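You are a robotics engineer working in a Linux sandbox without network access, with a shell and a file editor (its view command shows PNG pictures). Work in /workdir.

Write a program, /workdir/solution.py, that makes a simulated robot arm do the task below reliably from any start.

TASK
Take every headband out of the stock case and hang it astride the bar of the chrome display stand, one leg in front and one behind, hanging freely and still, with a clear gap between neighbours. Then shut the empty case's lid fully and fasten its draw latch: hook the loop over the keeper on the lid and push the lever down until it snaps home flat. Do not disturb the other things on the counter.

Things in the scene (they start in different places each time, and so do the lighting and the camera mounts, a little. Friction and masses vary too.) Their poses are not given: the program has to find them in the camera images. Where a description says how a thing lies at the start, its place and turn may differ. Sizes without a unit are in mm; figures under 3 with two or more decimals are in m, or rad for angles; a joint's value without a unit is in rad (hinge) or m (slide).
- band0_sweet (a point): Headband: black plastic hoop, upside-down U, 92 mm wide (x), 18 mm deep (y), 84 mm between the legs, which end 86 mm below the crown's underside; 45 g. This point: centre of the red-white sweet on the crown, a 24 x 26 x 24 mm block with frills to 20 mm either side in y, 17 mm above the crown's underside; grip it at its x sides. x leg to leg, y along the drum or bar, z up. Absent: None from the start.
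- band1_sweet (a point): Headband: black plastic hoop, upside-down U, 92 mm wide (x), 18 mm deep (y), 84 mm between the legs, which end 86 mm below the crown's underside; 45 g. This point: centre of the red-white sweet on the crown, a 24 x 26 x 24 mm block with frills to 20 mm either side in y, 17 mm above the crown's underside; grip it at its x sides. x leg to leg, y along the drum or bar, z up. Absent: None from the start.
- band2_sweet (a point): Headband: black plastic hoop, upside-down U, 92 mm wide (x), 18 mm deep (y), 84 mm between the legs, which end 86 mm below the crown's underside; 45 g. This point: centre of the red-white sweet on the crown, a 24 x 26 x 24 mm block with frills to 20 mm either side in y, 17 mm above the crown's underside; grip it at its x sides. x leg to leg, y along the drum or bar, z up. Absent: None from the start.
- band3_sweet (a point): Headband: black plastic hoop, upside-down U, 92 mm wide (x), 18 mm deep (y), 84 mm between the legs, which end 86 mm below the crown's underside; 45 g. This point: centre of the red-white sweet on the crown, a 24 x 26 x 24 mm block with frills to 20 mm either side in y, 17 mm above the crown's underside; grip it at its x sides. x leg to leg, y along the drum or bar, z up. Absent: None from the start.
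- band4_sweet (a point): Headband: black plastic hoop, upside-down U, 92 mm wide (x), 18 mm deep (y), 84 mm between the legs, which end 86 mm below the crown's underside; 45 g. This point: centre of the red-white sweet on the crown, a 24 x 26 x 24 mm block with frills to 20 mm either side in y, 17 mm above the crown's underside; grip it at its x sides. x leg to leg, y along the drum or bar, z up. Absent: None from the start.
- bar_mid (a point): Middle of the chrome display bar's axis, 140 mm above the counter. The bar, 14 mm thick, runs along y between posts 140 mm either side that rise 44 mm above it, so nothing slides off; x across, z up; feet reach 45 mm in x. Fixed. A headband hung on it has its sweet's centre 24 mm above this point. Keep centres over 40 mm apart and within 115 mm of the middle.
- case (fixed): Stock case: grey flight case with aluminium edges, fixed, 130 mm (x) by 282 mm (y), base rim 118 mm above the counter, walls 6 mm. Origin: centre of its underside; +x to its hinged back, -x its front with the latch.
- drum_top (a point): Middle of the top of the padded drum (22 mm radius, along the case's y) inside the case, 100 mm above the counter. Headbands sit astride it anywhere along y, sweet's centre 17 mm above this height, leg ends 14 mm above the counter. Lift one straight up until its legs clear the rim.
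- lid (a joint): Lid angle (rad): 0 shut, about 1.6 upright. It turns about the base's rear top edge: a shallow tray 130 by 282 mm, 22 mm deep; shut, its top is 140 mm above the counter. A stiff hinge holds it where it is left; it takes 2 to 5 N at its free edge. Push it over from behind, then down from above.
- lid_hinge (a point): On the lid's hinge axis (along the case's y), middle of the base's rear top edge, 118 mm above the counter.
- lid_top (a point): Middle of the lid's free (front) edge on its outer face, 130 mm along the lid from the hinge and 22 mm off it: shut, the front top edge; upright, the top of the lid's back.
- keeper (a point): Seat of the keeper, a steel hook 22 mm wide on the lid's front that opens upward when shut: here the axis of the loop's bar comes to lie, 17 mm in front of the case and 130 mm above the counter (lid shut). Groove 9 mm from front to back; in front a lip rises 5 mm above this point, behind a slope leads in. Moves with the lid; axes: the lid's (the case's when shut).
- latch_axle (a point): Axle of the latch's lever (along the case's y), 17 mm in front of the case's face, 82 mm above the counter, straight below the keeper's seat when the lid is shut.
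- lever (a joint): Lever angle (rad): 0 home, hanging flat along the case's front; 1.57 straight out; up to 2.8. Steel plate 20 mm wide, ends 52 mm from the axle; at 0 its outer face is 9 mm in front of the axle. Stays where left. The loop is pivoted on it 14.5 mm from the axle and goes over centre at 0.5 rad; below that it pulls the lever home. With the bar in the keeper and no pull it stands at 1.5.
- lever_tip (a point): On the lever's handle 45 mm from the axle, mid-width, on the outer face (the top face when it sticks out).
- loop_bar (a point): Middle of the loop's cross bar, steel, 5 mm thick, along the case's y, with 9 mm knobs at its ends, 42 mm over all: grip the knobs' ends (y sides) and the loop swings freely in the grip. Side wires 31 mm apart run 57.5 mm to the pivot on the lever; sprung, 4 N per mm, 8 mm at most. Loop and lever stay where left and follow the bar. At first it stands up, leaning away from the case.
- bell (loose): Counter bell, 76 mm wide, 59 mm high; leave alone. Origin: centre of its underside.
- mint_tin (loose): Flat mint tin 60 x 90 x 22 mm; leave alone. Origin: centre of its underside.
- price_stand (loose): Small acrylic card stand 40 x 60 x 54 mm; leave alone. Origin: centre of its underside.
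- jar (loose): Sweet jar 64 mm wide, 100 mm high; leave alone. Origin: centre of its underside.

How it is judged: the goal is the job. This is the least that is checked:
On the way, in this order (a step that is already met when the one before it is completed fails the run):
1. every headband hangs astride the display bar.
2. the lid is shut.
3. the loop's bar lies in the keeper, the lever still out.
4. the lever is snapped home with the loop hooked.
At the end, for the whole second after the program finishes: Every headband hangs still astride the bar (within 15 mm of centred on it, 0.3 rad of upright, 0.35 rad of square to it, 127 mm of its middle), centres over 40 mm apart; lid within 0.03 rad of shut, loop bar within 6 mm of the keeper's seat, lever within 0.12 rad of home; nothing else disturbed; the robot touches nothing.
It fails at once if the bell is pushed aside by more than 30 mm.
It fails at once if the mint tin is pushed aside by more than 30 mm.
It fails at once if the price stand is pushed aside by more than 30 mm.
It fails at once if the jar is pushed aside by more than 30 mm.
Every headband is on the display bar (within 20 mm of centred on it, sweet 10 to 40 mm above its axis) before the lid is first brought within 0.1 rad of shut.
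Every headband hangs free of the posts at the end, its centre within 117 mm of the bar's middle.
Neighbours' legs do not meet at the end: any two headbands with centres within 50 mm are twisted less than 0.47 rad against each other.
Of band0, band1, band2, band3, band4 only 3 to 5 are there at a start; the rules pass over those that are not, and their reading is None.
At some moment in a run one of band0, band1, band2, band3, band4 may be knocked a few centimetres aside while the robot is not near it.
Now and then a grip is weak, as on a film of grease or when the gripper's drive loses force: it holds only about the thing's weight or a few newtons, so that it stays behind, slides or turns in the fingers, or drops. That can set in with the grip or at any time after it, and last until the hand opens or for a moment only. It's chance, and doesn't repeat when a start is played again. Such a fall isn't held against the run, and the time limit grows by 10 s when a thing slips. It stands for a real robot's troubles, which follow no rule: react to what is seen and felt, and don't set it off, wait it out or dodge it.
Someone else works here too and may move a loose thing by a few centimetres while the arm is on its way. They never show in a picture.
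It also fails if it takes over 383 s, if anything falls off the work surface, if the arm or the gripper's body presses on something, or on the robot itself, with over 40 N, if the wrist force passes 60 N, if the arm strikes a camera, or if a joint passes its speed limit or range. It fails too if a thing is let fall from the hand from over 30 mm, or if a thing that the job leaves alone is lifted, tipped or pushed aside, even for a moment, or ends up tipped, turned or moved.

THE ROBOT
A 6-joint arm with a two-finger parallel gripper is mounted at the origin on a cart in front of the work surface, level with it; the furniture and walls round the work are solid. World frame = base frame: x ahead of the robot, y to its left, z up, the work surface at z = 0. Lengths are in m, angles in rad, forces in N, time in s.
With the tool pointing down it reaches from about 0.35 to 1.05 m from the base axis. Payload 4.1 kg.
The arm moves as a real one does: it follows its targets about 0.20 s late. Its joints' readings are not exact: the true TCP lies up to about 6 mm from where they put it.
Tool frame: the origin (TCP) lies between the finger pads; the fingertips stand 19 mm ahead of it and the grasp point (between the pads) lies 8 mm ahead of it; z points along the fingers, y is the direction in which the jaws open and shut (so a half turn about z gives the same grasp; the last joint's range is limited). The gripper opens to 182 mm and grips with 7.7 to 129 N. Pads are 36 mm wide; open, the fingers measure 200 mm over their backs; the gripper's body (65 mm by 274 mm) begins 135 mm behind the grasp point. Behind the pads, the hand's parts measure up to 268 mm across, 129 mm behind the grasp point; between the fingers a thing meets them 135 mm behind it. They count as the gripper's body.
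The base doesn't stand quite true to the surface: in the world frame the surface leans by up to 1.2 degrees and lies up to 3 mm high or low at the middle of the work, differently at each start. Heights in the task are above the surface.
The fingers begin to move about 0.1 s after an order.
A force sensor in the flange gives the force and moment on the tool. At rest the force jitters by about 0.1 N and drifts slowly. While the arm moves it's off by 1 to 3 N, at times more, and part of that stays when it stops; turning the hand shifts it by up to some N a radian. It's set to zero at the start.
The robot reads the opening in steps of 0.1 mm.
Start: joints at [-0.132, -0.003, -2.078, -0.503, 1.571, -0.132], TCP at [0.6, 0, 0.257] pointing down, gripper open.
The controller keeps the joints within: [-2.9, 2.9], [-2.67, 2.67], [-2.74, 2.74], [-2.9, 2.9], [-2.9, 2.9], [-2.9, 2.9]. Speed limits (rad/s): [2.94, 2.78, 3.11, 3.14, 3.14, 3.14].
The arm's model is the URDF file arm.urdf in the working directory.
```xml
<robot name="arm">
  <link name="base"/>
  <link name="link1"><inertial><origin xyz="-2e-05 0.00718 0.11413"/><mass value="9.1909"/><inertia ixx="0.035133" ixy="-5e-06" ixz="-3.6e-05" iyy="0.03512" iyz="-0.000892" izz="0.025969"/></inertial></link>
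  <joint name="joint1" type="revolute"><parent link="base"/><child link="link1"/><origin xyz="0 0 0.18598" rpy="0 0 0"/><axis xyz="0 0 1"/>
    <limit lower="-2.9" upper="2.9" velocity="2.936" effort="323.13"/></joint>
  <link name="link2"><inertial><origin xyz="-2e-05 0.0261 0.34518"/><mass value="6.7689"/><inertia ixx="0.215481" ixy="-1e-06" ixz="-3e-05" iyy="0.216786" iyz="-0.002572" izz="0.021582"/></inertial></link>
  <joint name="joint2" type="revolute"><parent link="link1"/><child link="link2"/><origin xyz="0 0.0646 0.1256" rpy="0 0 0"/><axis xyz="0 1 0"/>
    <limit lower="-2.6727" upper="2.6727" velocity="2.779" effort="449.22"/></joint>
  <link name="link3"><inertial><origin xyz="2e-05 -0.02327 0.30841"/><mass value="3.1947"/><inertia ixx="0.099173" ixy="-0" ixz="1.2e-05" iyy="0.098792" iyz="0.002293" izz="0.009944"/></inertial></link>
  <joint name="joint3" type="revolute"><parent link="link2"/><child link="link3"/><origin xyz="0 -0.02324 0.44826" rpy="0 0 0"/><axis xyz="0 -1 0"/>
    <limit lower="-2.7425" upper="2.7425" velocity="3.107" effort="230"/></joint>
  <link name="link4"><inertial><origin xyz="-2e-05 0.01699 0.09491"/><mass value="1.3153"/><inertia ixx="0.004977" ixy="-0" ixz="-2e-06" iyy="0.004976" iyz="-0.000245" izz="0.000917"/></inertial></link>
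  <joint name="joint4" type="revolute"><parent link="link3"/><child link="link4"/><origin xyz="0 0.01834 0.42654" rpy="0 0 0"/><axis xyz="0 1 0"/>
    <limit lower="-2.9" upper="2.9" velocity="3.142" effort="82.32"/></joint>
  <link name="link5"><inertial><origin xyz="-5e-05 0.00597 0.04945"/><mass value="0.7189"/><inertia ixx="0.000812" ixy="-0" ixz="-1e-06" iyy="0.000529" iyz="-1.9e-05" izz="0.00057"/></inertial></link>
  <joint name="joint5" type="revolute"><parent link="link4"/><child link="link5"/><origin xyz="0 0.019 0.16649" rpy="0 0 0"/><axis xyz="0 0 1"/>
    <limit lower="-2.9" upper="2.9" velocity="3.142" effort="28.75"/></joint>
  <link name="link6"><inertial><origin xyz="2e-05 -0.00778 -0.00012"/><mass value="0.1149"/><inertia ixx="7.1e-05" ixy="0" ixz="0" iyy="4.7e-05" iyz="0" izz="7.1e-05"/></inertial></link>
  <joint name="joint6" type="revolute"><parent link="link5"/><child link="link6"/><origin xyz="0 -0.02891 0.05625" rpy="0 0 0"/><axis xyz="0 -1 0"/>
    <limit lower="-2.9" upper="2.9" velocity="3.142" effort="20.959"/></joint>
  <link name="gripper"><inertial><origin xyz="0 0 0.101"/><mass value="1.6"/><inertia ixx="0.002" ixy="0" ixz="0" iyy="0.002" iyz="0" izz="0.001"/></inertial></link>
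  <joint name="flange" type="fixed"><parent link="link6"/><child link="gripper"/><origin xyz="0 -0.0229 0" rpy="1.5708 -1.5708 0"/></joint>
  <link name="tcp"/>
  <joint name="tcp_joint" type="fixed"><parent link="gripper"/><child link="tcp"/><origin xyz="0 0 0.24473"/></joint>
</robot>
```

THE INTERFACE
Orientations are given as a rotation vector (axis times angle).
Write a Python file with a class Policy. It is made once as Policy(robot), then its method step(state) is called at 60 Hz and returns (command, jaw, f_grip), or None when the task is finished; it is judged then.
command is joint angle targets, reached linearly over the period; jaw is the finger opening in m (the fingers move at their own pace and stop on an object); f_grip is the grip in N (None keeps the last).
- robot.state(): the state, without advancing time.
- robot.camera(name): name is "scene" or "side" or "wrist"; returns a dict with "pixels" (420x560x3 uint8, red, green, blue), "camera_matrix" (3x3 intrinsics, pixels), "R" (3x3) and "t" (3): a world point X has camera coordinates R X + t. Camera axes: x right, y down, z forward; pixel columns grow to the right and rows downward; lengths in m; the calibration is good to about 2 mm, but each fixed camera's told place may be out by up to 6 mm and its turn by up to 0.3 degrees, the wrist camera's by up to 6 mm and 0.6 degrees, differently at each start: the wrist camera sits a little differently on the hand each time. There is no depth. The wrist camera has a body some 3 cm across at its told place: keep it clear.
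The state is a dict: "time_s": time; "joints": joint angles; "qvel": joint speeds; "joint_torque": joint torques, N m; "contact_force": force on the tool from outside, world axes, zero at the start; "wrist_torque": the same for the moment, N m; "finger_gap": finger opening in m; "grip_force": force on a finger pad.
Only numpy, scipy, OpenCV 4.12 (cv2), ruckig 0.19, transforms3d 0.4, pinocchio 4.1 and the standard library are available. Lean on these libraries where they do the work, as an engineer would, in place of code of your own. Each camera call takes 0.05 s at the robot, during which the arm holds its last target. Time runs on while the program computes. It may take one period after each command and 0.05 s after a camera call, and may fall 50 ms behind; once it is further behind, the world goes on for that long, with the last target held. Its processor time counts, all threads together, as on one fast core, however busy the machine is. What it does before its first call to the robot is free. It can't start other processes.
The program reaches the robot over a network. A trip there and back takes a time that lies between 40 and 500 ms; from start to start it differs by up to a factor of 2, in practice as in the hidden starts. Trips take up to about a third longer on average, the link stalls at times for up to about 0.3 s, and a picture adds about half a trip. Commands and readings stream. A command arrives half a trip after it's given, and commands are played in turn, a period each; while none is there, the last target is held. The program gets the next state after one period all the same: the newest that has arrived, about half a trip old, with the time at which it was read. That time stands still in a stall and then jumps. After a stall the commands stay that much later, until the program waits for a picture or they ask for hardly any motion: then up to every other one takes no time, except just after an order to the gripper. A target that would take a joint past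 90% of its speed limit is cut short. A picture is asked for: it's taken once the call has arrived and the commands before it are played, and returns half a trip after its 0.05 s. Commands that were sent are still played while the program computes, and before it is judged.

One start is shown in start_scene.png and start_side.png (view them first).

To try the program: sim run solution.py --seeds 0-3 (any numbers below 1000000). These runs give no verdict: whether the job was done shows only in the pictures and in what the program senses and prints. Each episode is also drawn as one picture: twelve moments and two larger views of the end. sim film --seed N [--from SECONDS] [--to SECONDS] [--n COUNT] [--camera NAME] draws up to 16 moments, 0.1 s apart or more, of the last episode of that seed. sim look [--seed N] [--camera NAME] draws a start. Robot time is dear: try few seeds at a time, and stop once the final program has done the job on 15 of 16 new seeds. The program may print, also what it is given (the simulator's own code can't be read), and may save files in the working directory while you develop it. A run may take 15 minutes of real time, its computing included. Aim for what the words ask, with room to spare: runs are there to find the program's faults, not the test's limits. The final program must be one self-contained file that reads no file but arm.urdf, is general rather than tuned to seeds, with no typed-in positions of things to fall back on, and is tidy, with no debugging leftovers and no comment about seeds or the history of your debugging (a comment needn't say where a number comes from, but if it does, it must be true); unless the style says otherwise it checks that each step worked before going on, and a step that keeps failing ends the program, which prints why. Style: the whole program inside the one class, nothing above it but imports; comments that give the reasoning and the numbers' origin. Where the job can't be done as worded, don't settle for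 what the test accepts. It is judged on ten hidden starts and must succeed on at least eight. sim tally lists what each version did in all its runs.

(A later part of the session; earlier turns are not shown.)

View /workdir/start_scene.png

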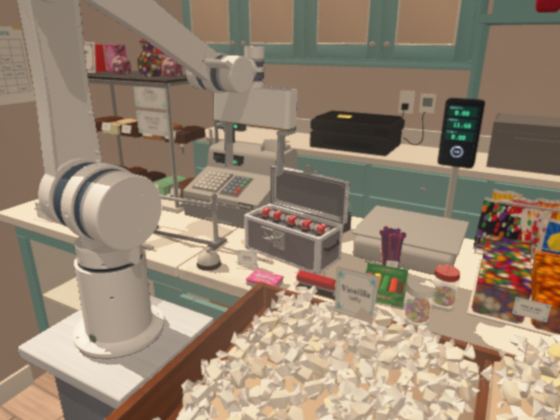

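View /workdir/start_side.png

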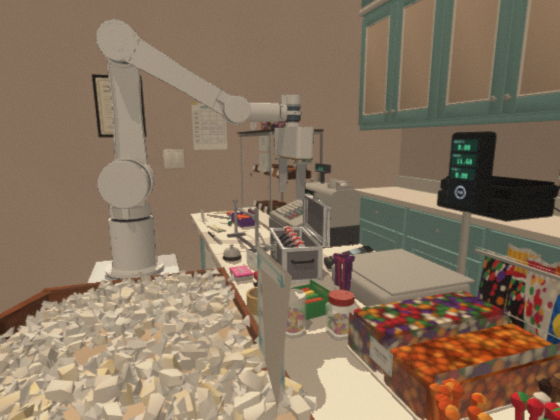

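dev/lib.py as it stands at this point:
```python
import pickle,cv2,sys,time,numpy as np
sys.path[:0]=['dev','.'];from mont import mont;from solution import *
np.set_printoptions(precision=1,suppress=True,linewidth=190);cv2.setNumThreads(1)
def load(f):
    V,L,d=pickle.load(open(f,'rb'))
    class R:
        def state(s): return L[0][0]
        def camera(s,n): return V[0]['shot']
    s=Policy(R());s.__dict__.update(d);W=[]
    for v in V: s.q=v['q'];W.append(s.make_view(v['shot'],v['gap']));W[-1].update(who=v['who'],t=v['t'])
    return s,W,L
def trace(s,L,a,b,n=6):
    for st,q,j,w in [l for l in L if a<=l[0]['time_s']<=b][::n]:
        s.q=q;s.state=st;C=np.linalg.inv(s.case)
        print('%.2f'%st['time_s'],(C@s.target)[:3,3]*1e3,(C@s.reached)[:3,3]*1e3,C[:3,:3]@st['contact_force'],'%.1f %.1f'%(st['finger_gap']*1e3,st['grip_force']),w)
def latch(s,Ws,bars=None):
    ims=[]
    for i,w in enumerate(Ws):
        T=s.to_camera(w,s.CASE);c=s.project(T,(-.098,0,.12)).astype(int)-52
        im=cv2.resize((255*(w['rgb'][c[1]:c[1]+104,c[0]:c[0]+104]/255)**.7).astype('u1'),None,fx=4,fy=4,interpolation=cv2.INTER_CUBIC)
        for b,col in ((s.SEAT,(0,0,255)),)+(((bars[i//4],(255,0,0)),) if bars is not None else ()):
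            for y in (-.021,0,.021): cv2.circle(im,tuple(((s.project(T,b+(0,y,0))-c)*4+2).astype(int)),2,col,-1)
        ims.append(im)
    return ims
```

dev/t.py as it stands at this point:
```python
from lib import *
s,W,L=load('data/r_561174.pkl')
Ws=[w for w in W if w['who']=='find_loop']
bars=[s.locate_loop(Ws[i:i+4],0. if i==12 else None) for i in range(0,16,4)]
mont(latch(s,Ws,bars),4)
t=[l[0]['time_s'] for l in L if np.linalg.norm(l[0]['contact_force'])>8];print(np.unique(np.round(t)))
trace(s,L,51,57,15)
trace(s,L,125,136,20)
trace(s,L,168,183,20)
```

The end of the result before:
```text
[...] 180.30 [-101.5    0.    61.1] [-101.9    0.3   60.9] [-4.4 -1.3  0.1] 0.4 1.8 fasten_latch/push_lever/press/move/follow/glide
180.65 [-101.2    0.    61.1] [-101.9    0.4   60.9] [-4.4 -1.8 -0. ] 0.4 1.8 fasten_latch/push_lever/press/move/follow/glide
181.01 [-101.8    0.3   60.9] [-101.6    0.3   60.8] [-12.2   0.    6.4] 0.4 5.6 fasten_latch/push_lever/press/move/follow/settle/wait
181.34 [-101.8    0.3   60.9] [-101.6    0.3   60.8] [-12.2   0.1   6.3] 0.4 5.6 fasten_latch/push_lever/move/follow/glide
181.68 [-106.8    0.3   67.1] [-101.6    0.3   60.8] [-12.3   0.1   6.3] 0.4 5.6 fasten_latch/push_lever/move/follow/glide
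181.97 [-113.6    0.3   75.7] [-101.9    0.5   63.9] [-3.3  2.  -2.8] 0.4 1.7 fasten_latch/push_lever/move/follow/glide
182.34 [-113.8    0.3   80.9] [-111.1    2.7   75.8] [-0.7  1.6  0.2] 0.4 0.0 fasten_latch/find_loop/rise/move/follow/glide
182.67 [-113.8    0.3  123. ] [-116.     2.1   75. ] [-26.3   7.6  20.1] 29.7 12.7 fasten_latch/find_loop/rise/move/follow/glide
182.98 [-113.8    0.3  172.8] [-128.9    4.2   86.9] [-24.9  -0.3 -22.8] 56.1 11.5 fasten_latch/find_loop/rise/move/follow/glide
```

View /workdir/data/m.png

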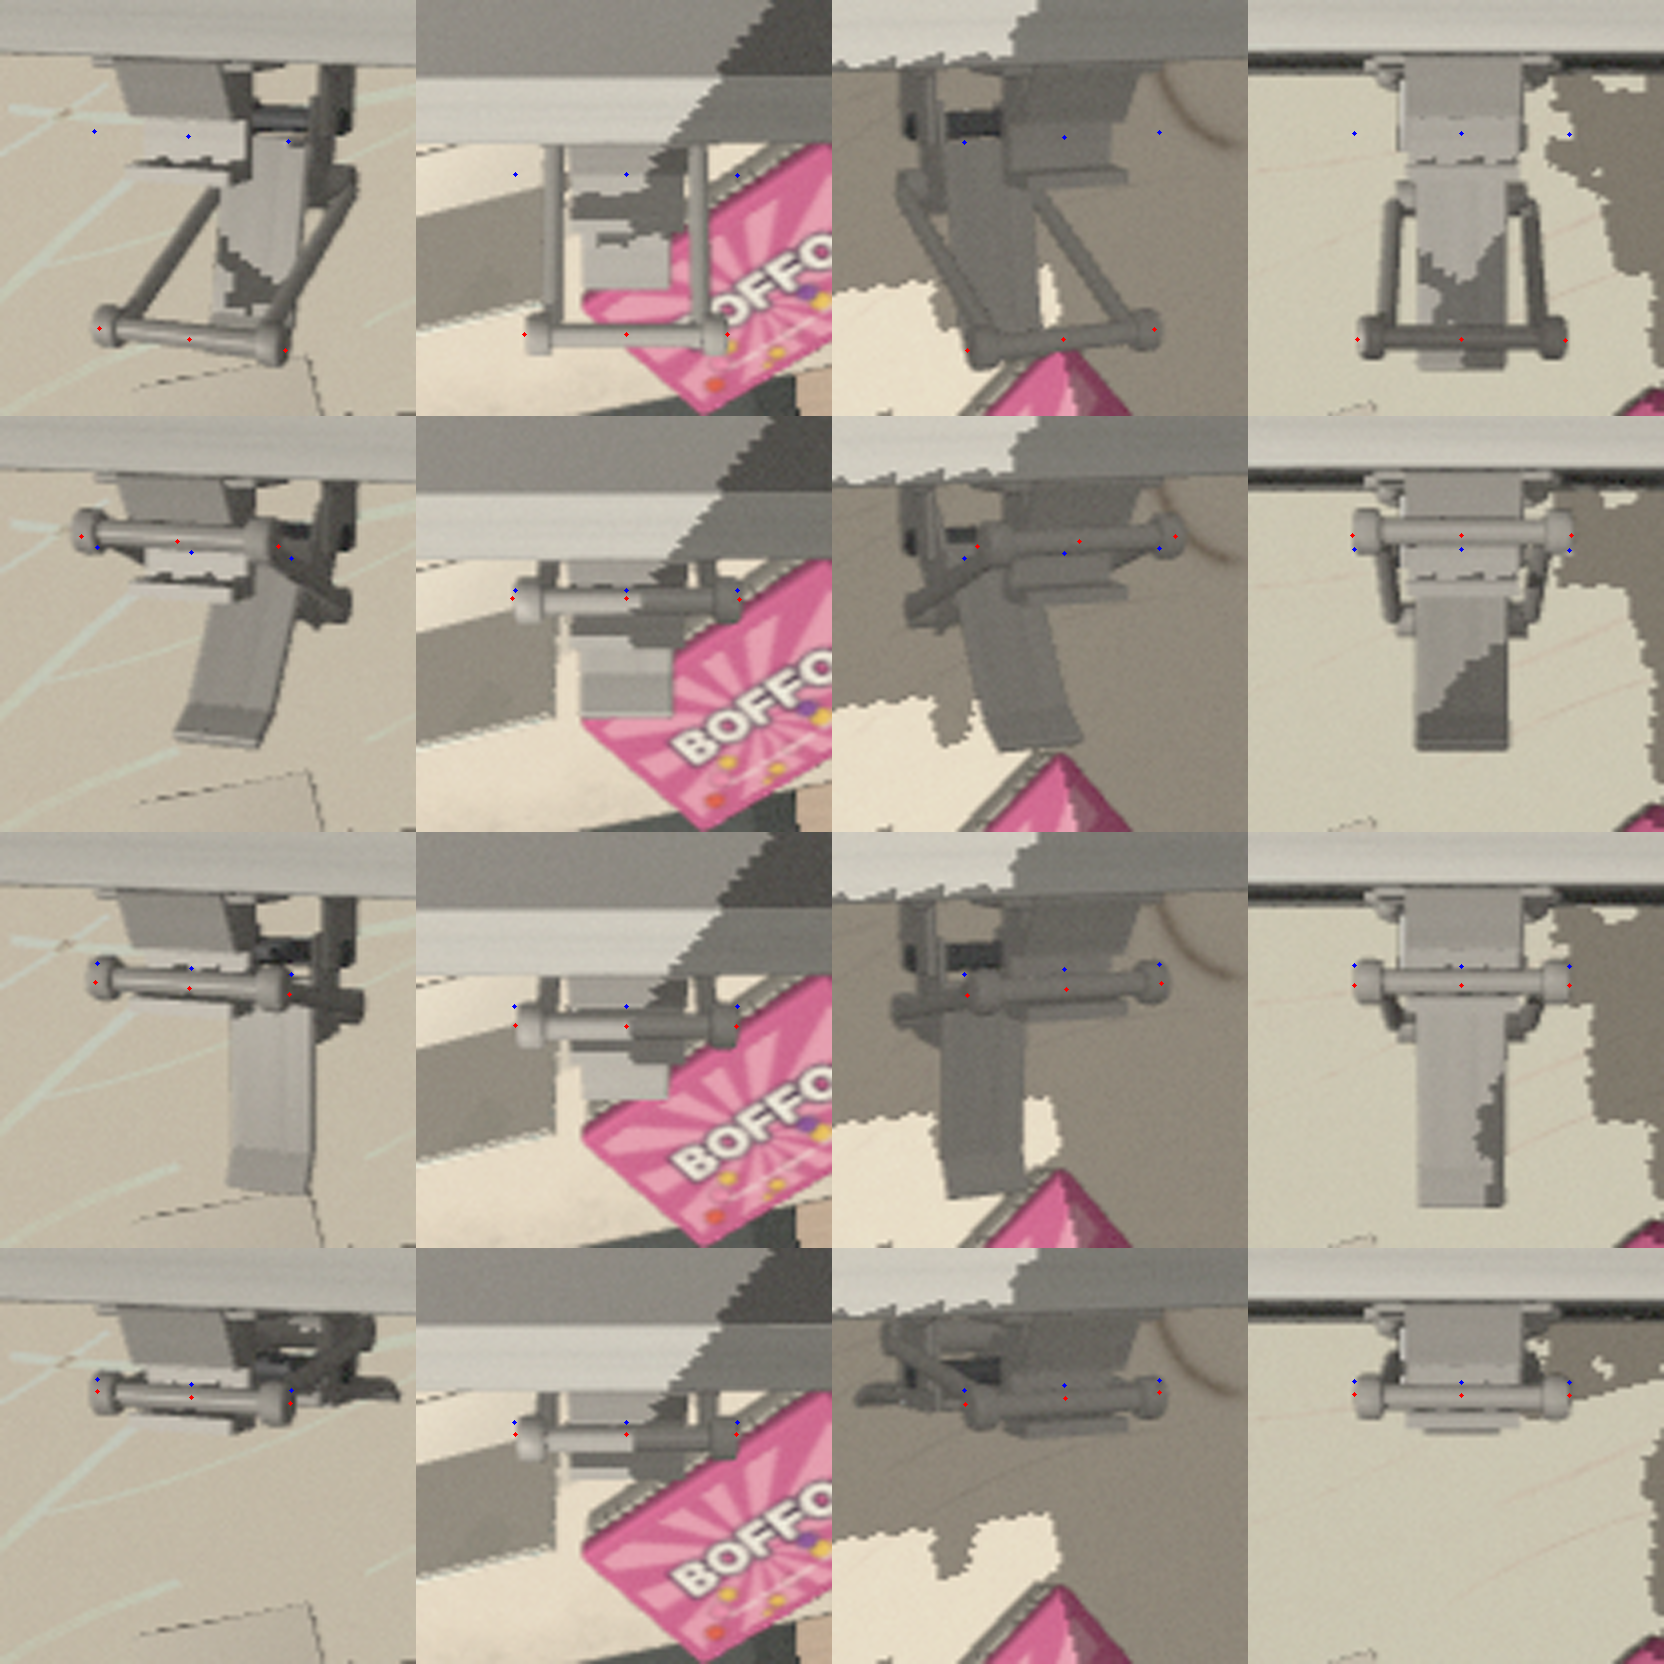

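```bash
cd /workdir; cat > dev/t.py <<'E'
from lib import *
s,W,L=load('data/r_561174.pkl')
for a,b,n in ((130,132.3,5),(52.9,55,5),(173.8,181,10),(107,113,12)):
  k=[i for i,l in enumerate(L) if a<=l[0]['time_s']<=b];q0=L[k[0]][1]
  for i in k[::n]:
    print('%.2f'%L[i][0]['time_s'],(L[i-29][1]-q0)*1e3,(L[i][0]['joints']-q0)*1e3,L[i][0]['joint_torque'],L[i][0]['contact_force'])
  print()
trace(s,L,147,152,12)
E
python3 dev/t.py
```

```text
130.00 [ -4.2 -18.6 -22.4  -3.8   0.   -4.2] [ -3.7 -16.6 -19.8  -3.2  -0.1  -3.7] [30.8  4.  44.7 -1.5  2.8  1.2] [-2.  -1.4 -1.9]
130.07 [ -3.4 -15.7 -18.5  -2.8   0.   -3.4] [ -3.  -13.9 -16.3  -2.4  -0.2  -3. ] [30.9  3.9 44.8 -1.5  2.8  1.2] [-2.2 -1.2 -2.2]
130.18 [ -2.7 -12.7 -14.6  -1.9   0.   -2.7] [ -2.2 -10.2 -11.7  -1.5  -0.1  -2.2] [30.9  3.8 44.8 -1.6  2.9  1.2] [-2.4 -1.7 -2.6]
130.23 [ -2.   -9.5 -10.7  -1.2   0.   -2. ] [-1.7 -7.9 -9.  -1.  -0.2 -1.7] [30.9  3.7 44.9 -1.6  2.9  1.2] [-2.7 -1.5 -2.5]
130.33 [-1.3 -6.2 -6.9 -0.6  0.  -1.3] [-0.9 -3.9 -4.4 -0.4 -0.1 -0.8] [31.   3.5 44.9 -1.6  2.9  1.2] [-2.7 -1.6 -1.8]
130.41 [-0.6 -2.8 -3.  -0.2  0.  -0.6] [-0.2 -0.8 -1.  -0.1 -0.2 -0.2] [31.   3.3 45.  -1.6  2.9  1.2] [-2.8 -1.6 -2. ]
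130.50 [ 0.1  0.7  0.8  0.  -0.   0.1] [ 0.6  3.1  3.1  0.1 -0.2  0.6] [31.   2.9 44.9 -1.6  2.9  1.2] [-2.9 -2.2 -2. ]
130.57 [ 0.9  4.3  4.5  0.2 -0.   0.9] [ 1.2  6.4  6.4  0.1 -0.2  1.2] [30.9  1.8 44.6 -1.7  3.   1.2] [-2.2 -2.3 -2.4]
130.65 [ 1.6  8.   8.2  0.1 -0.   1.6] [ 1.8  9.4  9.3  0.1 -0.2  1.8] [30.8 -0.  44.1 -1.8  3.   1.2] [-2.1 -2.4 -2.6]
130.75 [ 2.2 11.3 11.3 -0.  -0.   2.2] [ 2.3 12.3 12.1  0.1 -0.2  2.3] [30.7 -1.7 43.5 -2.   3.   1.2] [-2.6 -2.2 -2.4]
130.83 [ 2.5 13.4 13.2 -0.2 -0.   2.5] [ 2.5 13.6 13.3  0.1 -0.2  2.5] [30.8 -1.3 43.6 -2.2  3.   1.2] [-2.8 -2.5 -2.2]
130.92 [ 2.7 14.1 14.  -0.2 -0.   2.7] [ 2.7 14.1 13.7  0.1 -0.2  2.6] [30.9  0.6 43.9 -2.6  3.1  1.2] [-3.  -2.5 -1.9]
130.98 [ 2.7 14.2 14.  -0.2 -0.   2.7] [ 2.6 14.3 13.8  0.1 -0.2  2.7] [31.   2.3 43.7 -3.4  3.1  1.2] [-3.2 -2.8 -1.4]
131.08 [ 2.7 14.3 14.  -0.3 -0.   2.7] [ 2.7 15.1 13.8  0.1 -0.2  2.7] [31.1  3.4 42.  -5.8  3.1  1.2] [-2.5 -3.4 -0.3]
131.16 [ 2.7 14.7 13.8 -0.9 -0.   2.7] [ 2.6 16.  13.8  0.  -0.3  2.7] [31.3  4.7 39.6 -8.8  3.1  1.2] [-1.8 -3.7  1.2]
131.22 [ 2.7 15.9 13.3 -2.6 -0.   2.7] [ 2.7 17.2 13.8  0.  -0.3  2.7] [ 31.4   5.2  36.6 -12.4   3.2   1.2] [-2.5 -4.3  1.6]
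131.32 [ 2.7 17.7 12.6 -5.1 -0.   2.7] [ 2.7 19.7 13.8 -3.9 -0.1  2.7] [ 31.6   3.7  30.9 -12.4   3.2   1.2] [-2.1 -1.6  1.6]
131.38 [ 2.7 19.8 11.7 -8.1 -0.   2.7] [ 2.6 21.1 13.8 -6.5  0.3  2.8] [ 31.8   3.   27.5 -12.5   3.    1.2] [-2.1 -2.7  1. ]
131.47 [  2.8  21.9  10.8 -11.2  -0.    2.8] [  2.7  23.6  13.8 -10.9   0.8   2.8] [ 32.    2.4  20.3 -12.7   2.7   1.2] [-1.9 -1.4  0.4]
131.58 [  2.8  24.    9.9 -14.2  -0.    2.8] [  2.7  26.6  13.8 -16.1   1.3   2.8] [ 32.4   2.3   9.6 -12.8   2.4   1.2] [-1.7 -0.1  0.5]
131.68 [  2.8  26.2   9.  -17.3  -0.    2.8] [  2.7  29.   13.8 -20.    1.6   2.8] [ 32.6   2.4   1.2 -12.7   2.1   1.2] [-1.2 -0.1  0.5]
131.74 [  2.8  28.4   8.1 -20.3  -0.    2.8] [  2.7  30.6  12.4 -23.2   1.6   2.8] [ 32.9   3.3   2.7 -12.    1.9   1.2] [-1.4 -0.4  3.6]
131.83 [  2.8  30.5   7.2 -23.4  -0.    2.8] [  2.7  32.3  10.4 -28.3   1.5   2.8] [ 33.   11.    1.5 -10.2   1.8   1.2] [-10.4   2.1  21.5]
131.90 [  2.8  32.7   6.3 -26.4  -0.    2.8] [  2.7  33.5   9.7 -30.9   1.5   2.8] [ 33.1  12.1   0.4 -10.3   1.8   1.2] [-9.7  3.3 21.6]
131.99 [  2.9  34.9   5.4 -29.5  -0.    2.9] [  2.7  35.7   9.  -34.5   1.6   2.7] [33.1 11.2 -0.3 -9.9  1.8  1.2] [-8.7  3.6 22. ]
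132.09 [  2.9  37.1   4.5 -32.6  -0.    2.9] [  2.7  37.5   8.5 -36.7   1.5   2.8] [32.6 -8.6  8.4 -7.8  2.   1.2] [-8.3  2.8 21.7]
132.13 [  2.9  39.2   3.7 -35.6  -0.    2.9] [  2.7  37.5   8.5 -36.7   1.5   2.7] [ 32.4 -20.3  13.5  -5.8   2.1   1.2] [-8.5  2.8 21.3]
132.26 [  2.9  41.1   3.  -38.2  -0.    2.9] [  2.7  37.5   8.5 -36.7   1.5   2.8] [ 32.2 -32.2  20.1  -2.1   2.3   1.2] [-8.5  2.5 21.7]

52.90 [ 0.1 -0.   0.9  1.6 -0.1  0.1] [0.1 0.1 0.9 1.6 0.1 0. ] [ 29.4  -4.8   8.7 -12.1   1.6   1.2] [-0.3  1.5  0.2]
52.97 [ 0.1 -0.   0.9  1.6 -0.1  0.1] [0.1 0.1 0.9 1.5 0.1 0. ] [ 29.4  -4.8   8.7 -12.1   1.5   1.2] [-0.3  1.5  0.2]
53.07 [ 0.1 -0.   0.9  1.6 -0.1  0.1] [0.1 0.1 0.9 1.5 0.1 0. ] [ 29.4  -4.8   8.6 -12.1   1.5   1.2] [-0.2  1.7  0.1]
53.13 [ 0.1 -0.   0.9  1.6 -0.1  0.1] [0.1 0.1 0.8 1.6 0.1 0. ] [ 29.2  -4.7   7.8 -12.8   1.5   1.2] [-0.1  1.8  0.6]
53.23 [ 0.1 -0.   0.9  1.6 -0.1  0.1] [ 0.1  0.1 -0.5 -1.7  0.1  0.1] [ 27.5  -3.4   4.5 -12.7   1.6   1.1] [-0.3  1.6  0.1]
53.31 [ 0.1 -0.   0.9  1.6 -0.1  0.1] [  0.1   0.1  -5.5 -12.7   0.1   0.1] [ 22.7   1.9  -1.9 -13.6   2.2   0.9] [-0.5  1.7  0.5]
53.39 [-0.   0.  -0.7 -1.2  0.1 -0. ] [  0.1   1.2 -18.7 -39.6   1.4   0. ] [ 13.5   2.9  -7.1 -14.2   2.2   0.5] [0.1 1.8 1.2]
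53.48 [ -0.6   0.5  -8.6 -15.6   1.2  -0.6] [  0.1   4.4 -42.6 -86.5   5.4   0.1] [  0.8   7.9  -8.2 -14.7   2.2  -0.2] [-0.4  0.7  0.2]
53.55 [ -2.1   2.2 -28.1 -51.6   3.9  -1.8] [   0.1   10.   -72.2 -145.2    9.7    0. ] [-13.2  13.   -6.3 -14.9   2.2  -1. ] [-0.4  0.9  0.3]
53.64 [  -4.6    6.9  -60.6 -113.8    8.5   -3.9] [   0.1   22.  -114.4 -232.3   16.3   -1.7] [-31.6  15.9  -1.9 -14.9   2.2  -1.2] [-0.8  3.5  0.2]
53.73 [  -7.9   16.2 -100.8 -195.2   14.7   -6.4] [  -0.6   37.9 -153.5 -317.6   22.8   -4.1] [-35.3  12.3   2.8 -14.5   2.2  -1.2] [ 1.   2.4 -0.4]
53.81 [ -11.6   31.1 -143.1 -287.    21.6   -9.1] [  -3.2   56.9 -188.5 -398.4   28.7   -6.2] [-31.5   0.8   7.5 -13.7   2.2  -1.2] [ 0.4  2.5 -0. ]
53.88 [ -15.3   50.7 -182.1 -379.1   28.4  -11.6] [  -5.7   73.3 -213.1 -457.3   33.    -7.6] [-29.8 -12.9  11.1 -13.1   2.2  -1.2] [ 0.2  2.5 -0.3]
53.98 [ -18.6   71.7 -213.5 -459.7   34.4  -13.5] [  -7.8   88.2 -232.2 -505.9   36.6   -8.8] [-29.3 -18.6  10.5 -12.7   2.2  -1.2] [-1.3  1.4 -0.1]
54.05 [ -20.8   88.3 -233.9 -515.6   38.5  -14.8] [  -8.9   95.1 -240.4 -528.5   38.4   -9.7] [-34.1 -17.6   9.2 -12.6   2.2  -1.2] [-0.8  2.3  0.3]
54.12 [ -21.8   96.9 -243.3 -542.6   40.5  -15.4] [ -11.    98.  -243.8 -540.4   39.6  -11.6] [-33.5 -10.6   6.3 -12.6   2.2  -1.2] [-0.7  1.8 -0. ]
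54.22 [ -22.1   99.5 -245.9 -550.4   41.1  -15.5] [ -14.7   99.3 -245.  -548.3   40.3  -12.9] [-30.9   0.8   2.8 -12.7   2.2  -1.2] [-0.7  2.  -0.1]
54.31 [ -22.2   99.6 -246.1 -550.8   41.1  -15.5] [ -17.9  102.3 -246.1 -555.5   40.6  -13.8] [-29.7   8.2   1.4 -12.7   2.2  -1.2] [-0.4  1.7  0.3]
54.38 [ -22.2  100.9 -246.4 -552.4   41.1  -15.5] [ -19.7  107.7 -247.7 -563.1   40.7  -14.2] [-29.6   6.9   1.6 -12.8   2.2  -1.2] [-0.6  1.6  0.4]
54.47 [ -22.1  105.8 -247.7 -558.6   41.1  -15.5] [ -20.9  116.  -250.1 -572.6   40.9  -14.5] [-29.6   1.1   2.3 -12.9   2.2  -1.2] [-0.8  2.2  0.1]
54.57 [ -22.   114.1 -249.9 -569.1   41.1  -15.4] [ -21.6  127.  -252.9 -585.2   40.9  -14.8] [-29.9  -0.9   2.3 -13.    2.2  -1.2] [-0.9  1.8  0.2]
54.64 [ -22.   123.4 -252.1 -580.7   41.   -15.4] [ -21.8  135.5 -254.8 -595.3   41.   -14.8] [-30.   -1.4   2.  -12.9   2.2  -1.2] [0.2 2.9 0.4]
54.72 [ -21.9  132.8 -254.3 -592.2   41.   -15.3] [ -21.8  144.  -256.7 -605.6   41.   -14.9] [-30.1  -1.6   1.8 -12.9   2.2  -1.2] [-0.5  1.8  0.7]
54.81 [ -21.8  142.2 -256.5 -603.8   41.   -15.2] [ -21.8  154.4 -258.9 -618.2   41.   -14.9] [-29.6  -1.7   1.5 -12.9   2.2  -1.2] [-0.9  2.3  0.1]
54.89 [ -21.8  151.8 -258.5 -615.4   41.   -15.1] [ -21.9  164.  -260.8 -629.8   41.   -14.9] [-29.1  -1.8   1.3 -12.9   2.2  -1.2] [-0.5  2.   0.6]
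54.98 [ -21.7  161.4 -260.4 -627.    41.   -15.1] [ -21.8  174.7 -262.8 -642.6   41.   -14.9] [-28.3  -2.4   1.1 -12.9   2.2  -1.2] [-0.8  1.6  0.6]

173.82 [ -0.3 -37.2   1.7  56.4  -4.1  -0.8] [  1.1 -31.    1.2  47.1  -3.   -0.2] [-27.6   1.   -2.5 -12.7   2.4  -0.2] [-0.9  1.5  0.5]
174.00 [ -0.3 -24.1   0.8  36.3  -2.6  -0.6] [  1.1 -16.8   0.4  25.3  -1.5  -0.2] [-31.5   0.5  -2.8 -12.7   2.2  -0.2] [-0.7  1.7 -0. ]
174.17 [ -0.1 -11.3   0.2  16.9  -1.3  -0.3] [ 1.1 -4.1  0.1  6.2 -0.1 -0.2] [-34.4   0.1  -3.2 -12.6   2.1  -0. ] [0.1 1.8 0.5]
174.32 [ 0.   1.2 -0.  -1.8  0.1  0. ] [  1.1   6.9   0.1 -10.3   1.   -0.2] [-36.6  -0.3  -3.3 -12.7   2.2   0.2] [-0.4  2.3  0.7]
174.48 [  0.2  13.4   0.1 -19.9   1.5   0.4] [  1.1  18.1   0.1 -24.3   1.9  -0.2] [-35.5  -4.    5.7 -12.4   2.2   0.6] [-0.6  2.5  0.7]
174.66 [  1.   22.7   3.2 -28.9   2.1   1.2] [  1.1  25.9   0.1 -29.    2.   -0.2] [-30.7  -3.6  28.9 -12.4   2.1   1.4] [-0.1  1.9  0.3]
174.82 [  2.1  28.8   8.1 -30.2   2.    2.3] [  1.1  30.3   3.6 -30.2   2.    1.8] [-25.5  -5.   32.6 -12.5   2.1   1.2] [-0.5  1.7 -0.4]
174.98 [  2.6  31.6  10.5 -30.6   2.    2.9] [  1.1  31.6   8.7 -30.7   2.    2.5] [-21.1  -3.7  30.5 -12.4   2.1   1.2] [0.  1.9 0.3]
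175.12 [  2.7  32.   10.8 -30.6   2.    2.9] [  1.1  31.7   9.9 -30.6   2.1   2.7] [-17.   -3.1  31.7 -12.4   2.1   1.2] [-0.5  2.   0.6]
175.32 [  2.7  32.   10.8 -30.6   2.    2.9] [  1.1  31.9  10.5 -30.6   2.1   2.8] [-11.4  -3.1  31.7 -12.4   2.1   1.2] [-0.4  1.9  0.2]
175.49 [  2.7  32.   10.8 -30.6   2.    2.9] [  1.1  31.9  10.7 -30.6   2.    2.9] [ -6.3  -3.2  31.7 -12.3   2.    1.2] [-0.5  2.2  0.2]
175.66 [  2.7  32.   10.8 -30.6   2.    2.9] [  1.1  32.   10.8 -30.6   2.    2.9] [ -1.4  -3.1  31.7 -12.3   2.    1.2] [-0.5  2.1  0.1]
175.83 [  2.7  32.   10.8 -30.6   2.    2.9] [  1.1  32.   10.8 -30.6   2.    2.9] [  3.7  -3.1  31.8 -12.3   2.    1.2] [-0.6  2.   0.3]
176.00 [  2.7  32.   10.8 -30.6   2.    2.9] [  1.1  32.   10.8 -30.6   2.    2.9] [  8.5  -3.1  31.8 -12.3   2.    1.2] [-0.5  2.1  0.2]
176.16 [  2.7  32.   10.8 -30.6   2.    2.9] [  1.1  32.   10.8 -30.6   2.    2.9] [ 13.2  -3.1  31.8 -12.3   2.    1.2] [-0.7  2.2  0.2]
176.32 [  2.7  32.   10.8 -30.6   2.    2.9] [  1.1  32.   10.8 -30.6   2.1   2.9] [ 17.8  -3.1  31.8 -12.2   1.9   1.2] [-0.7  2.   0.2]
176.47 [  2.7  32.   10.8 -30.6   2.    2.9] [  1.1  32.   10.8 -30.6   2.1   2.9] [ 22.4  -3.1  31.8 -12.2   1.9   1.2] [-0.7  2.1  0.1]
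176.66 [  2.7  32.   10.8 -30.6   2.    2.9] [  1.1  32.   10.8 -30.6   2.1   2.9] [ 27.9  -2.8  32.  -12.1   1.9   1.2] [-0.5  2.1  0.2]
176.82 [  2.7  32.   10.9 -30.6   2.    2.9] [  1.1  32.   10.9 -30.6   2.    2.9] [ 30.7  -1.8  33.  -12.    1.9   1.2] [-0.6  2.2  0.1]
176.99 [  2.7  32.1  11.1 -30.5   2.    3. ] [  1.1  32.   10.8 -30.6   2.1   2.9] [ 36.1  -0.   34.8 -11.6   1.8   1.3] [-0.6  2.1  0.1]
177.15 [  2.8  32.3  11.4 -30.3   2.    3.1] [  2.5  32.   11.1 -30.6   2.1   2.9] [ 28.7   2.4  33.7 -11.2   1.8   1.3] [-0.5  1.7  0.1]
177.32 [  2.9  32.5  11.8 -30.2   2.    3.1] [  3.4  32.9  12.8 -30.6   2.    2.9] [ 29.1  -4.1  31.2 -10.7   1.8   1.4] [-0.6  1.8  0.3]
177.49 [  2.9  32.6  12.1 -30.    1.9   3.2] [  3.4  33.2  12.8 -30.6   2.    2.9] [28.1 -4.1 30.8 -9.9  1.8  1.5] [-0.7  1.9  0.2]
177.65 [  3.   32.8  12.4 -29.9   1.9   3.2] [  3.4  33.2  12.7 -30.6   2.    3.9] [27.2 -4.4 31.2 -9.2  1.7  1.1] [-0.6  1.9  0.1]
177.82 [  3.1  33.   12.7 -29.7   1.9   3.3] [  3.4  33.2  12.8 -30.6   2.    3.9] [26.4 -4.  32.4 -8.2  1.7  0.9] [-0.7  2.1  0.1]
177.97 [  3.1  33.1  13.  -29.6   1.9   3.4] [  3.4  33.2  12.8 -30.6   2.    3.9] [26.  -3.1 34.  -7.3  1.7  0.8] [-0.6  1.8  0. ]
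178.14 [  3.2  33.3  13.4 -29.4   1.9   3.4] [  3.4  33.1  12.7 -30.6   2.    3.9] [25.6 -1.4 36.4 -6.1  1.6  0.7] [-0.6  1.9  0.1]
178.32 [  3.3  33.5  13.7 -29.3   1.9   3.5] [  3.4  33.2  14.7 -30.6   2.1   3.9] [25.5  1.3 31.  -4.7  1.6  0.7] [-0.5  2.1  0. ]
178.50 [  3.3  33.6  14.  -29.1   1.9   3.6] [  3.4  33.7  14.7 -30.6   2.1   3.9] [25.5 -3.4 31.  -3.3  1.5  0.6] [-0.5  1.8  0. ]
178.62 [  3.4  33.8  14.3 -29.    1.9   3.6] [  3.4  34.3  14.7 -30.6   2.    3.9] [25.7 -4.3 31.2 -2.1  1.5  0.6] [-0.7  2.2  0.2]
178.82 [  3.4  34.   14.6 -28.8   1.9   3.7] [  3.4  34.4  14.7 -30.6   2.1   3.9] [26.3 -4.4 32.2 -0.3  1.5  0.5] [-0.6  1.9  0.2]
178.98 [  3.5  34.1  15.  -28.7   1.9   3.8] [  3.4  34.4  14.7 -29.    2.1   3.9] [27.  -4.2 33.9 -1.1  1.4  0.5] [-0.7  2.1 -0.4]
179.16 [  3.6  34.3  15.3 -28.5   1.9   3.8] [  3.4  34.4  14.7 -28.6   2.1   3.9] [27.9 -3.2 36.4 -0.9  1.4  0.6] [-0.6  2.  -0.2]
179.32 [  3.6  34.5  15.6 -28.4   1.9   3.9] [  3.4  34.4  16.5 -28.4   2.    3.9] [29.  -1.6 31.8 -0.8  1.3  0.6] [-2.1  2.7 -1.9]
179.45 [  3.7  34.6  15.9 -28.2   1.9   4. ] [  3.4  34.4  16.5 -28.4   2.    3.9] [29.9 -0.  32.3 -0.5  1.3  0.6] [-2.4  3.1 -2.1]
179.64 [  3.8  34.8  16.2 -28.1   1.9   4. ] [  3.4  34.5  16.5 -27.8   2.    3.9] [31.6 -1.3 32.9 -0.9  1.2  0.7] [-1.2  2.2 -0.5]
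179.82 [  3.8  35.   16.6 -27.9   1.9   4.1] [  3.4  35.5  16.5 -27.8   2.    3.9] [33.4 -4.1 34.1 -0.7  1.2  0.8] [-0.6  2.  -0.2]
179.99 [  3.9  35.1  16.9 -27.8   1.9   4.2] [  3.4  35.6  16.5 -27.8   2.    3.9] [35.4 -4.2 36.1 -0.5  1.1  0.9] [-0.6  2.4 -0. ]
180.17 [  4.   35.3  17.2 -27.6   1.9   4.2] [  3.4  35.6  17.7 -26.7   2.    3.9] [37.  -4.2 33.2 -1.7  1.1  1. ] [-3.3  3.5  0.9]
180.29 [  4.   35.5  17.5 -27.4   1.9   4.3] [  4.6  35.6  17.7 -26.7   1.8   3.9] [30.5 -3.6 34.  -1.9  1.1  1.1] [-4.7 -0.  -0.2]
180.49 [  4.1  35.6  17.8 -27.3   1.9   4.4] [  4.8  35.6  17.8 -26.7   1.7   3.9] [29.8 -2.1 35.5 -2.2  1.1  1.3] [-5.  -0.4 -0. ]
180.63 [  4.2  35.8  18.2 -27.1   1.8   4.4] [  4.8  35.6  17.7 -26.7   1.8   3.9] [28.4 -0.3 37.2 -2.4  1.1  1.4] [-4.8 -0.5 -0.1]
180.82 [  4.2  36.   18.5 -27.    1.8   4.5] [  4.8  36.1  18.3 -26.7   1.8   4.9] [27.7 -5.4 36.8 -2.3  1.1  1.1] [-9.2  1.8  2.1]
180.99 [  4.3  36.1  18.8 -26.8   1.8   4.6] [  4.8  36.5  18.6 -26.7   1.8   4.9] [28.  -3.3 37.2 -2.2  1.1  1.2] [-11.6   3.2   6.3]

107.00 [ 3.7 -0.8 49.8 50.6 -0.   3.7] [ 3.8 -0.4 51.2 51.7 -0.3  3.8] [-31.2 -50.6   5.9 -12.2  -2.5  -1.2] [0.4 1.3 2.8]
107.20 [ 2.1 -2.2 28.5 30.7 -0.   2.1] [ 2.1 -1.9 29.9 31.9 -0.3  2.2] [-31.1 -49.9   5.9 -12.3  -2.4  -1.2] [0.4 0.9 2.6]
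107.42 [ 0.6 -1.2  8.2  9.3 -0.   0.6] [ 0.6 -1.9  7.9  8.7 -0.3  0.6] [-31.1 -34.8   5.7 -12.2  -2.3  -1.2] [0.7 0.6 0.4]
107.60 [ -0.7   2.4 -11.1 -13.5   0.   -0.7] [ -0.7  -1.9  -9.7 -12.2  -0.3  -0.7] [-30.6   3.3   5.4 -12.1  -2.2  -1.2] [0.8 0.2 0.8]
107.80 [ -1.9   8.5 -29.1 -37.5   0.   -1.9] [ -1.8   5.1 -27.8 -35.7  -0.4  -1.8] [-30.4  -0.4   5.8 -12.6  -2.1  -1.2] [-0.9 -0.2  1.6]
108.00 [ -2.8  17.  -45.3 -62.3   0.   -2.8] [ -2.8  16.  -44.2 -60.2  -0.4  -2.7] [-30.2  -2.8   6.2 -12.6  -2.   -1.2] [-0.5 -0.4  1.8]
108.19 [ -3.4  26.2 -57.9 -84.1   0.   -3.4] [ -3.4  25.2 -56.3 -81.1  -0.4  -3.3] [-30.2  -3.8   6.5 -12.5  -1.9  -1.2] [-1.4 -0.1  0.9]
108.41 [ -3.7  33.  -65.2 -98.2   0.   -3.7] [ -3.7  32.6 -64.6 -96.8  -0.4  -3.7] [-30.3  -5.4   6.7 -12.5  -1.7  -1.2] [-1.1 -0.1  0.8]
108.62 [  -3.8   35.8  -68.  -103.8    0.    -3.8] [  -3.8   35.6  -67.7 -103.1   -0.3   -3.8] [-30.4  -5.    6.4 -12.4  -1.6  -1.2] [-0.8 -0.1  1.3]
108.80 [  -3.8   36.3  -68.4 -104.7    0.    -3.8] [  -3.8   36.1  -68.3 -104.5   -0.4   -3.8] [-30.4  -4.2   6.1 -12.4  -1.5  -1.2] [-0.8  0.1  1.1]
109.00 [  -3.8   36.3  -68.4 -104.7    0.    -3.8] [  -3.8   36.2  -68.4 -104.7   -0.4   -3.8] [-30.4  -4.    6.  -12.4  -1.4  -1.2] [-0.7  0.2  1.2]
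109.20 [  -3.8   36.3  -68.4 -104.7    0.    -3.8] [  -3.8   36.3  -68.4 -104.8   -0.3   -3.8] [-30.4  -4.    6.  -12.3  -1.3  -1.2] [-0.4  0.   1. ]
109.39 [  -3.8   36.3  -68.4 -104.7    0.    -3.8] [  -3.8   36.4  -68.4 -104.8   -0.3   -3.8] [-30.4  -3.8   5.9 -12.3  -1.1  -1.2] [-0.5  0.3  1. ]
109.60 [  -3.8   36.5  -68.5 -104.9    0.    -3.8] [  -3.8   36.6  -68.6 -105.2   -0.4   -3.8] [-30.4  -3.9   6.  -12.4  -1.   -1.2] [-0.4 -0.2  1.1]
109.79 [  -3.8   36.8  -68.7 -105.4    0.    -3.8] [  -3.9   37.   -68.8 -105.6   -0.3   -3.8] [-30.4  -4.    6.1 -12.4  -0.9  -1.2] [-0.9 -0.   1.3]
110.01 [  -3.8   37.1  -68.8 -105.9    0.    -3.8] [  -3.8   37.3  -68.9 -106.2   -0.4   -3.8] [-30.3  -3.9   6.  -12.4  -0.8  -1.2] [-0.8  0.1  1.2]
110.21 [  -3.8   37.5  -69.  -106.4    0.    -3.8] [  -3.8   37.7  -69.1 -106.7   -0.4   -3.8] [-30.3  -4.    6.1 -12.4  -0.7  -1.2] [-1.1  0.1  1.1]
110.40 [  -3.8   37.8  -69.1 -106.9    0.    -3.8] [  -3.8   38.   -69.2 -107.2   -0.4   -3.8] [-30.2  -4.    6.  -12.4  -0.6  -1.2] [-1.2 -0.   1. ]
110.59 [  -3.8   38.1  -69.3 -107.4    0.    -3.8] [  -3.8   38.3  -69.4 -107.6   -0.4   -3.8] [-30.1  -4.1   6.  -12.4  -0.4  -1.2] [-1.  -0.2  0.8]
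110.79 [  -3.8   38.5  -69.5 -107.9    0.    -3.8] [  -3.8   38.6  -69.5 -108.1   -0.4   -3.8] [-30.   -4.    6.  -12.4  -0.3  -1.2] [-1.1 -0.3  0.7]
111.01 [  -3.8   38.8  -69.6 -108.4    0.    -3.8] [  -3.8   39.   -69.7 -108.7   -0.4   -3.8] [-29.9  -4.1   6.  -12.4  -0.2  -1.2] [-1.2  0.   0.8]
111.22 [  -3.8   39.2  -69.8 -108.9    0.    -3.8] [  -3.8   39.4  -69.9 -109.2   -0.4   -3.8] [-29.8  -4.    6.  -12.4  -0.   -1.1] [-1.  -0.2  0.8]
111.41 [  -3.8   39.5  -69.9 -109.4    0.    -3.8] [  -3.8   39.7  -70.  -109.7   -0.4   -3.8] [-29.6  -4.1   6.  -12.4   0.1  -1.1] [-1.2 -0.1  1. ]
111.61 [  -3.8   39.8  -70.1 -109.9    0.    -3.8] [  -3.8   40.   -70.2 -110.2   -0.4   -3.8] [-29.5  -4.1   6.  -12.4   0.2  -1.1] [-1.2 -0.2  0.9]
111.80 [  -3.8   40.2  -70.2 -110.4    0.    -3.8] [  -3.8   40.4  -70.3 -110.6   -0.4   -3.8] [-29.3  -4.1   6.  -12.4   0.3  -1.1] [-1.1 -0.   0.9]
111.99 [  -3.8   40.5  -70.4 -110.9    0.    -3.8] [  -3.8   40.5  -70.4 -111.    -0.4   -3.9] [-29.2  -2.3   5.9 -12.6   0.5  -1.1] [-4.1  1.1  5.5]
112.18 [  -3.8   40.9  -70.6 -111.4    0.    -3.8] [  -3.8   40.6  -70.6 -111.4   -0.4   -3.8] [-29.1  -0.8   5.7 -12.7   0.5  -1.1] [-7.2  2.3  9.5]
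112.38 [  -3.8   41.2  -70.7 -111.9    0.    -3.8] [  -3.8   40.7  -70.6 -111.5   -0.4   -3.8] [-29.3  -4.2   6.3 -12.2   0.3  -1.1] [-7.8  2.6 10.6]
112.61 [  -3.8   40.5  -70.5 -111.1   -0.4   -3.8] [  -3.8   40.7  -70.6 -111.5   -0.4   -3.8] [-29.3  -4.7   6.4 -11.9   0.3  -1.1] [-7.9  2.8 10.5]
112.78 [  -3.8   40.5  -70.5 -111.1   -0.4   -3.8] [  -3.8   40.6  -70.6 -111.5   -0.4   -3.8] [-29.3  -4.7   6.4 -11.9   0.3  -1.1] [-7.9  2.7 10.5]

147.00 [-89.5  -0.1 187.3] [-134.4   -5.1  201.8] [-0.1 -0.3 -0. ] 60.1 0.0 fasten_latch/hook_loop/move/follow/glide
147.20 [-87.3   0.  186.2] [-113.8   -4.5  191.4] [-0.3  0.2 -0.1] 60.1 0.0 fasten_latch/hook_loop/move/follow/glide
147.38 [-87.3   0.  184. ] [-98.6  -3.6 184.5] [ 0.3  0.4 -1.6] 60.1 0.0 fasten_latch/hook_loop/move/follow/glide
147.60 [-87.3   0.  176.3] [-89.3  -1.1 185.4] [-0.4 -0.7 -0.1] 60.1 0.0 fasten_latch/hook_loop/move/follow/glide
147.78 [-87.3   0.  168.3] [-86.3  -0.5 185.2] [-0.8 -0.6 -0.1] 60.1 0.0 fasten_latch/hook_loop/move/follow/glide
147.97 [-87.3   0.  160.3] [-82.4  -1.  181.4] [ 0.4 -0.1  1. ] 60.1 0.0 fasten_latch/hook_loop/move/follow/glide
148.17 [-87.3   0.  152.3] [-85.8  -0.3 170.4] [-0.1 -1.  -0.4] 60.1 0.0 fasten_latch/hook_loop/move/follow/glide
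148.37 [-87.3   0.  146.5] [-86.8  -0.1 161.5] [-0.2 -0.6  0.8] 60.1 0.0 fasten_latch/hook_loop/move/follow/glide
148.58 [-87.3   0.  146.3] [-87.1  -0.  152.6] [-0.3 -0.2 -0.3] 60.1 0.0 fasten_latch/hook_loop/settle/wait
148.81 [-87.3   0.  146.3] [-87.6   0.1 146.5] [-0.4 -0.3 -0.2] 60.1 0.0 fasten_latch/hook_loop/settle/wait
149.00 [-87.3   0.  146.3] [-87.1  -0.  146.5] [-0.2 -0.4  0.1] 60.1 0.0 fasten_latch/hook_loop/settle/wait
149.12 [-87.3   0.  146.3] [-87.1  -0.  146.5] [-0.1 -0.2  0. ] 60.1 0.0 fasten_latch/hook_loop/wait
149.38 [-87.3   0.  146.3] [-87.2  -0.  146.5] [-0.4 -0.4 -0. ] 60.1 0.0 fasten_latch/hook_loop/close
149.60 [-87.3   0.  146.3] [-87.2  -0.  146.5] [-0.4 -0.4  0. ] 60.1 0.0 fasten_latch/hook_loop/close
149.79 [-87.3   0.  146.3] [-87.2  -0.1 146.5] [-1.2 -3.8  3.1] 41.8 11.5 fasten_latch/hook_loop/close
149.88 [-87.3   0.  146.3] [-87.2  -0.1 146.3] [-5.2 -4.1  9.6] 41.8 12.0 fasten_latch/hook_loop/close
150.20 [-87.3   0.  146.3] [-87.1  -0.1 146.3] [-7.5 -3.8 10.5] 41.8 12.0 fasten_latch/hook_loop/wait
150.41 [-87.3  -0.2 146.3] [-87.1  -0.1 146.3] [-7.3 -3.7 10.6] 41.8 12.0 fasten_latch/hook_loop/follow/glide
150.61 [-88.6  -0.2 146.3] [-87.1  -0.1 146.3] [-7.6 -3.7 10.5] 41.8 12.0 fasten_latch/hook_loop/follow/glide
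150.80 [-92.   -0.2 146.3] [-87.2  -0.1 146.3] [-7.6 -3.7 10.4] 41.8 12.0 fasten_latch/hook_loop/follow/glide
151.00 [-92.8  -0.2 146. ] [-87.7  -0.1 145.8] [-6.2 -6.1 19.2] 41.8 12.0 fasten_latch/hook_loop/follow/glide
151.21 [-87.7  -0.1 145.8] [-91.1   0.5 144.2] [  0.7 -10.5   1.9] 41.8 12.0 fasten_latch/hook_loop/follow/settle/wait
151.40 [-87.7  -0.1 145.8] [-93.1   0.9 143.4] [  1.5 -12.6   2.8] 41.8 12.0 fasten_latch/hook_loop/follow/settle/wait
151.59 [-87.7  -0.1 145.8] [-94.    1.1 140.8] [  4.3 -12.4   2.9] 41.8 12.0 fasten_latch/hook_loop/follow/settle
151.80 [-87.7  -0.1 145.8] [-93.9   1.1 140.6] [  3.2 -12.3   2.7] 41.8 12.0 fasten_latch/hook_loop/follow/settle
151.99 [-87.7  -0.1 145.8] [-93.9   1.1 140.6] [  1.5 -12.1   1.6] 41.8 12.0 fasten_latch/hook_loop/follow/settle
```

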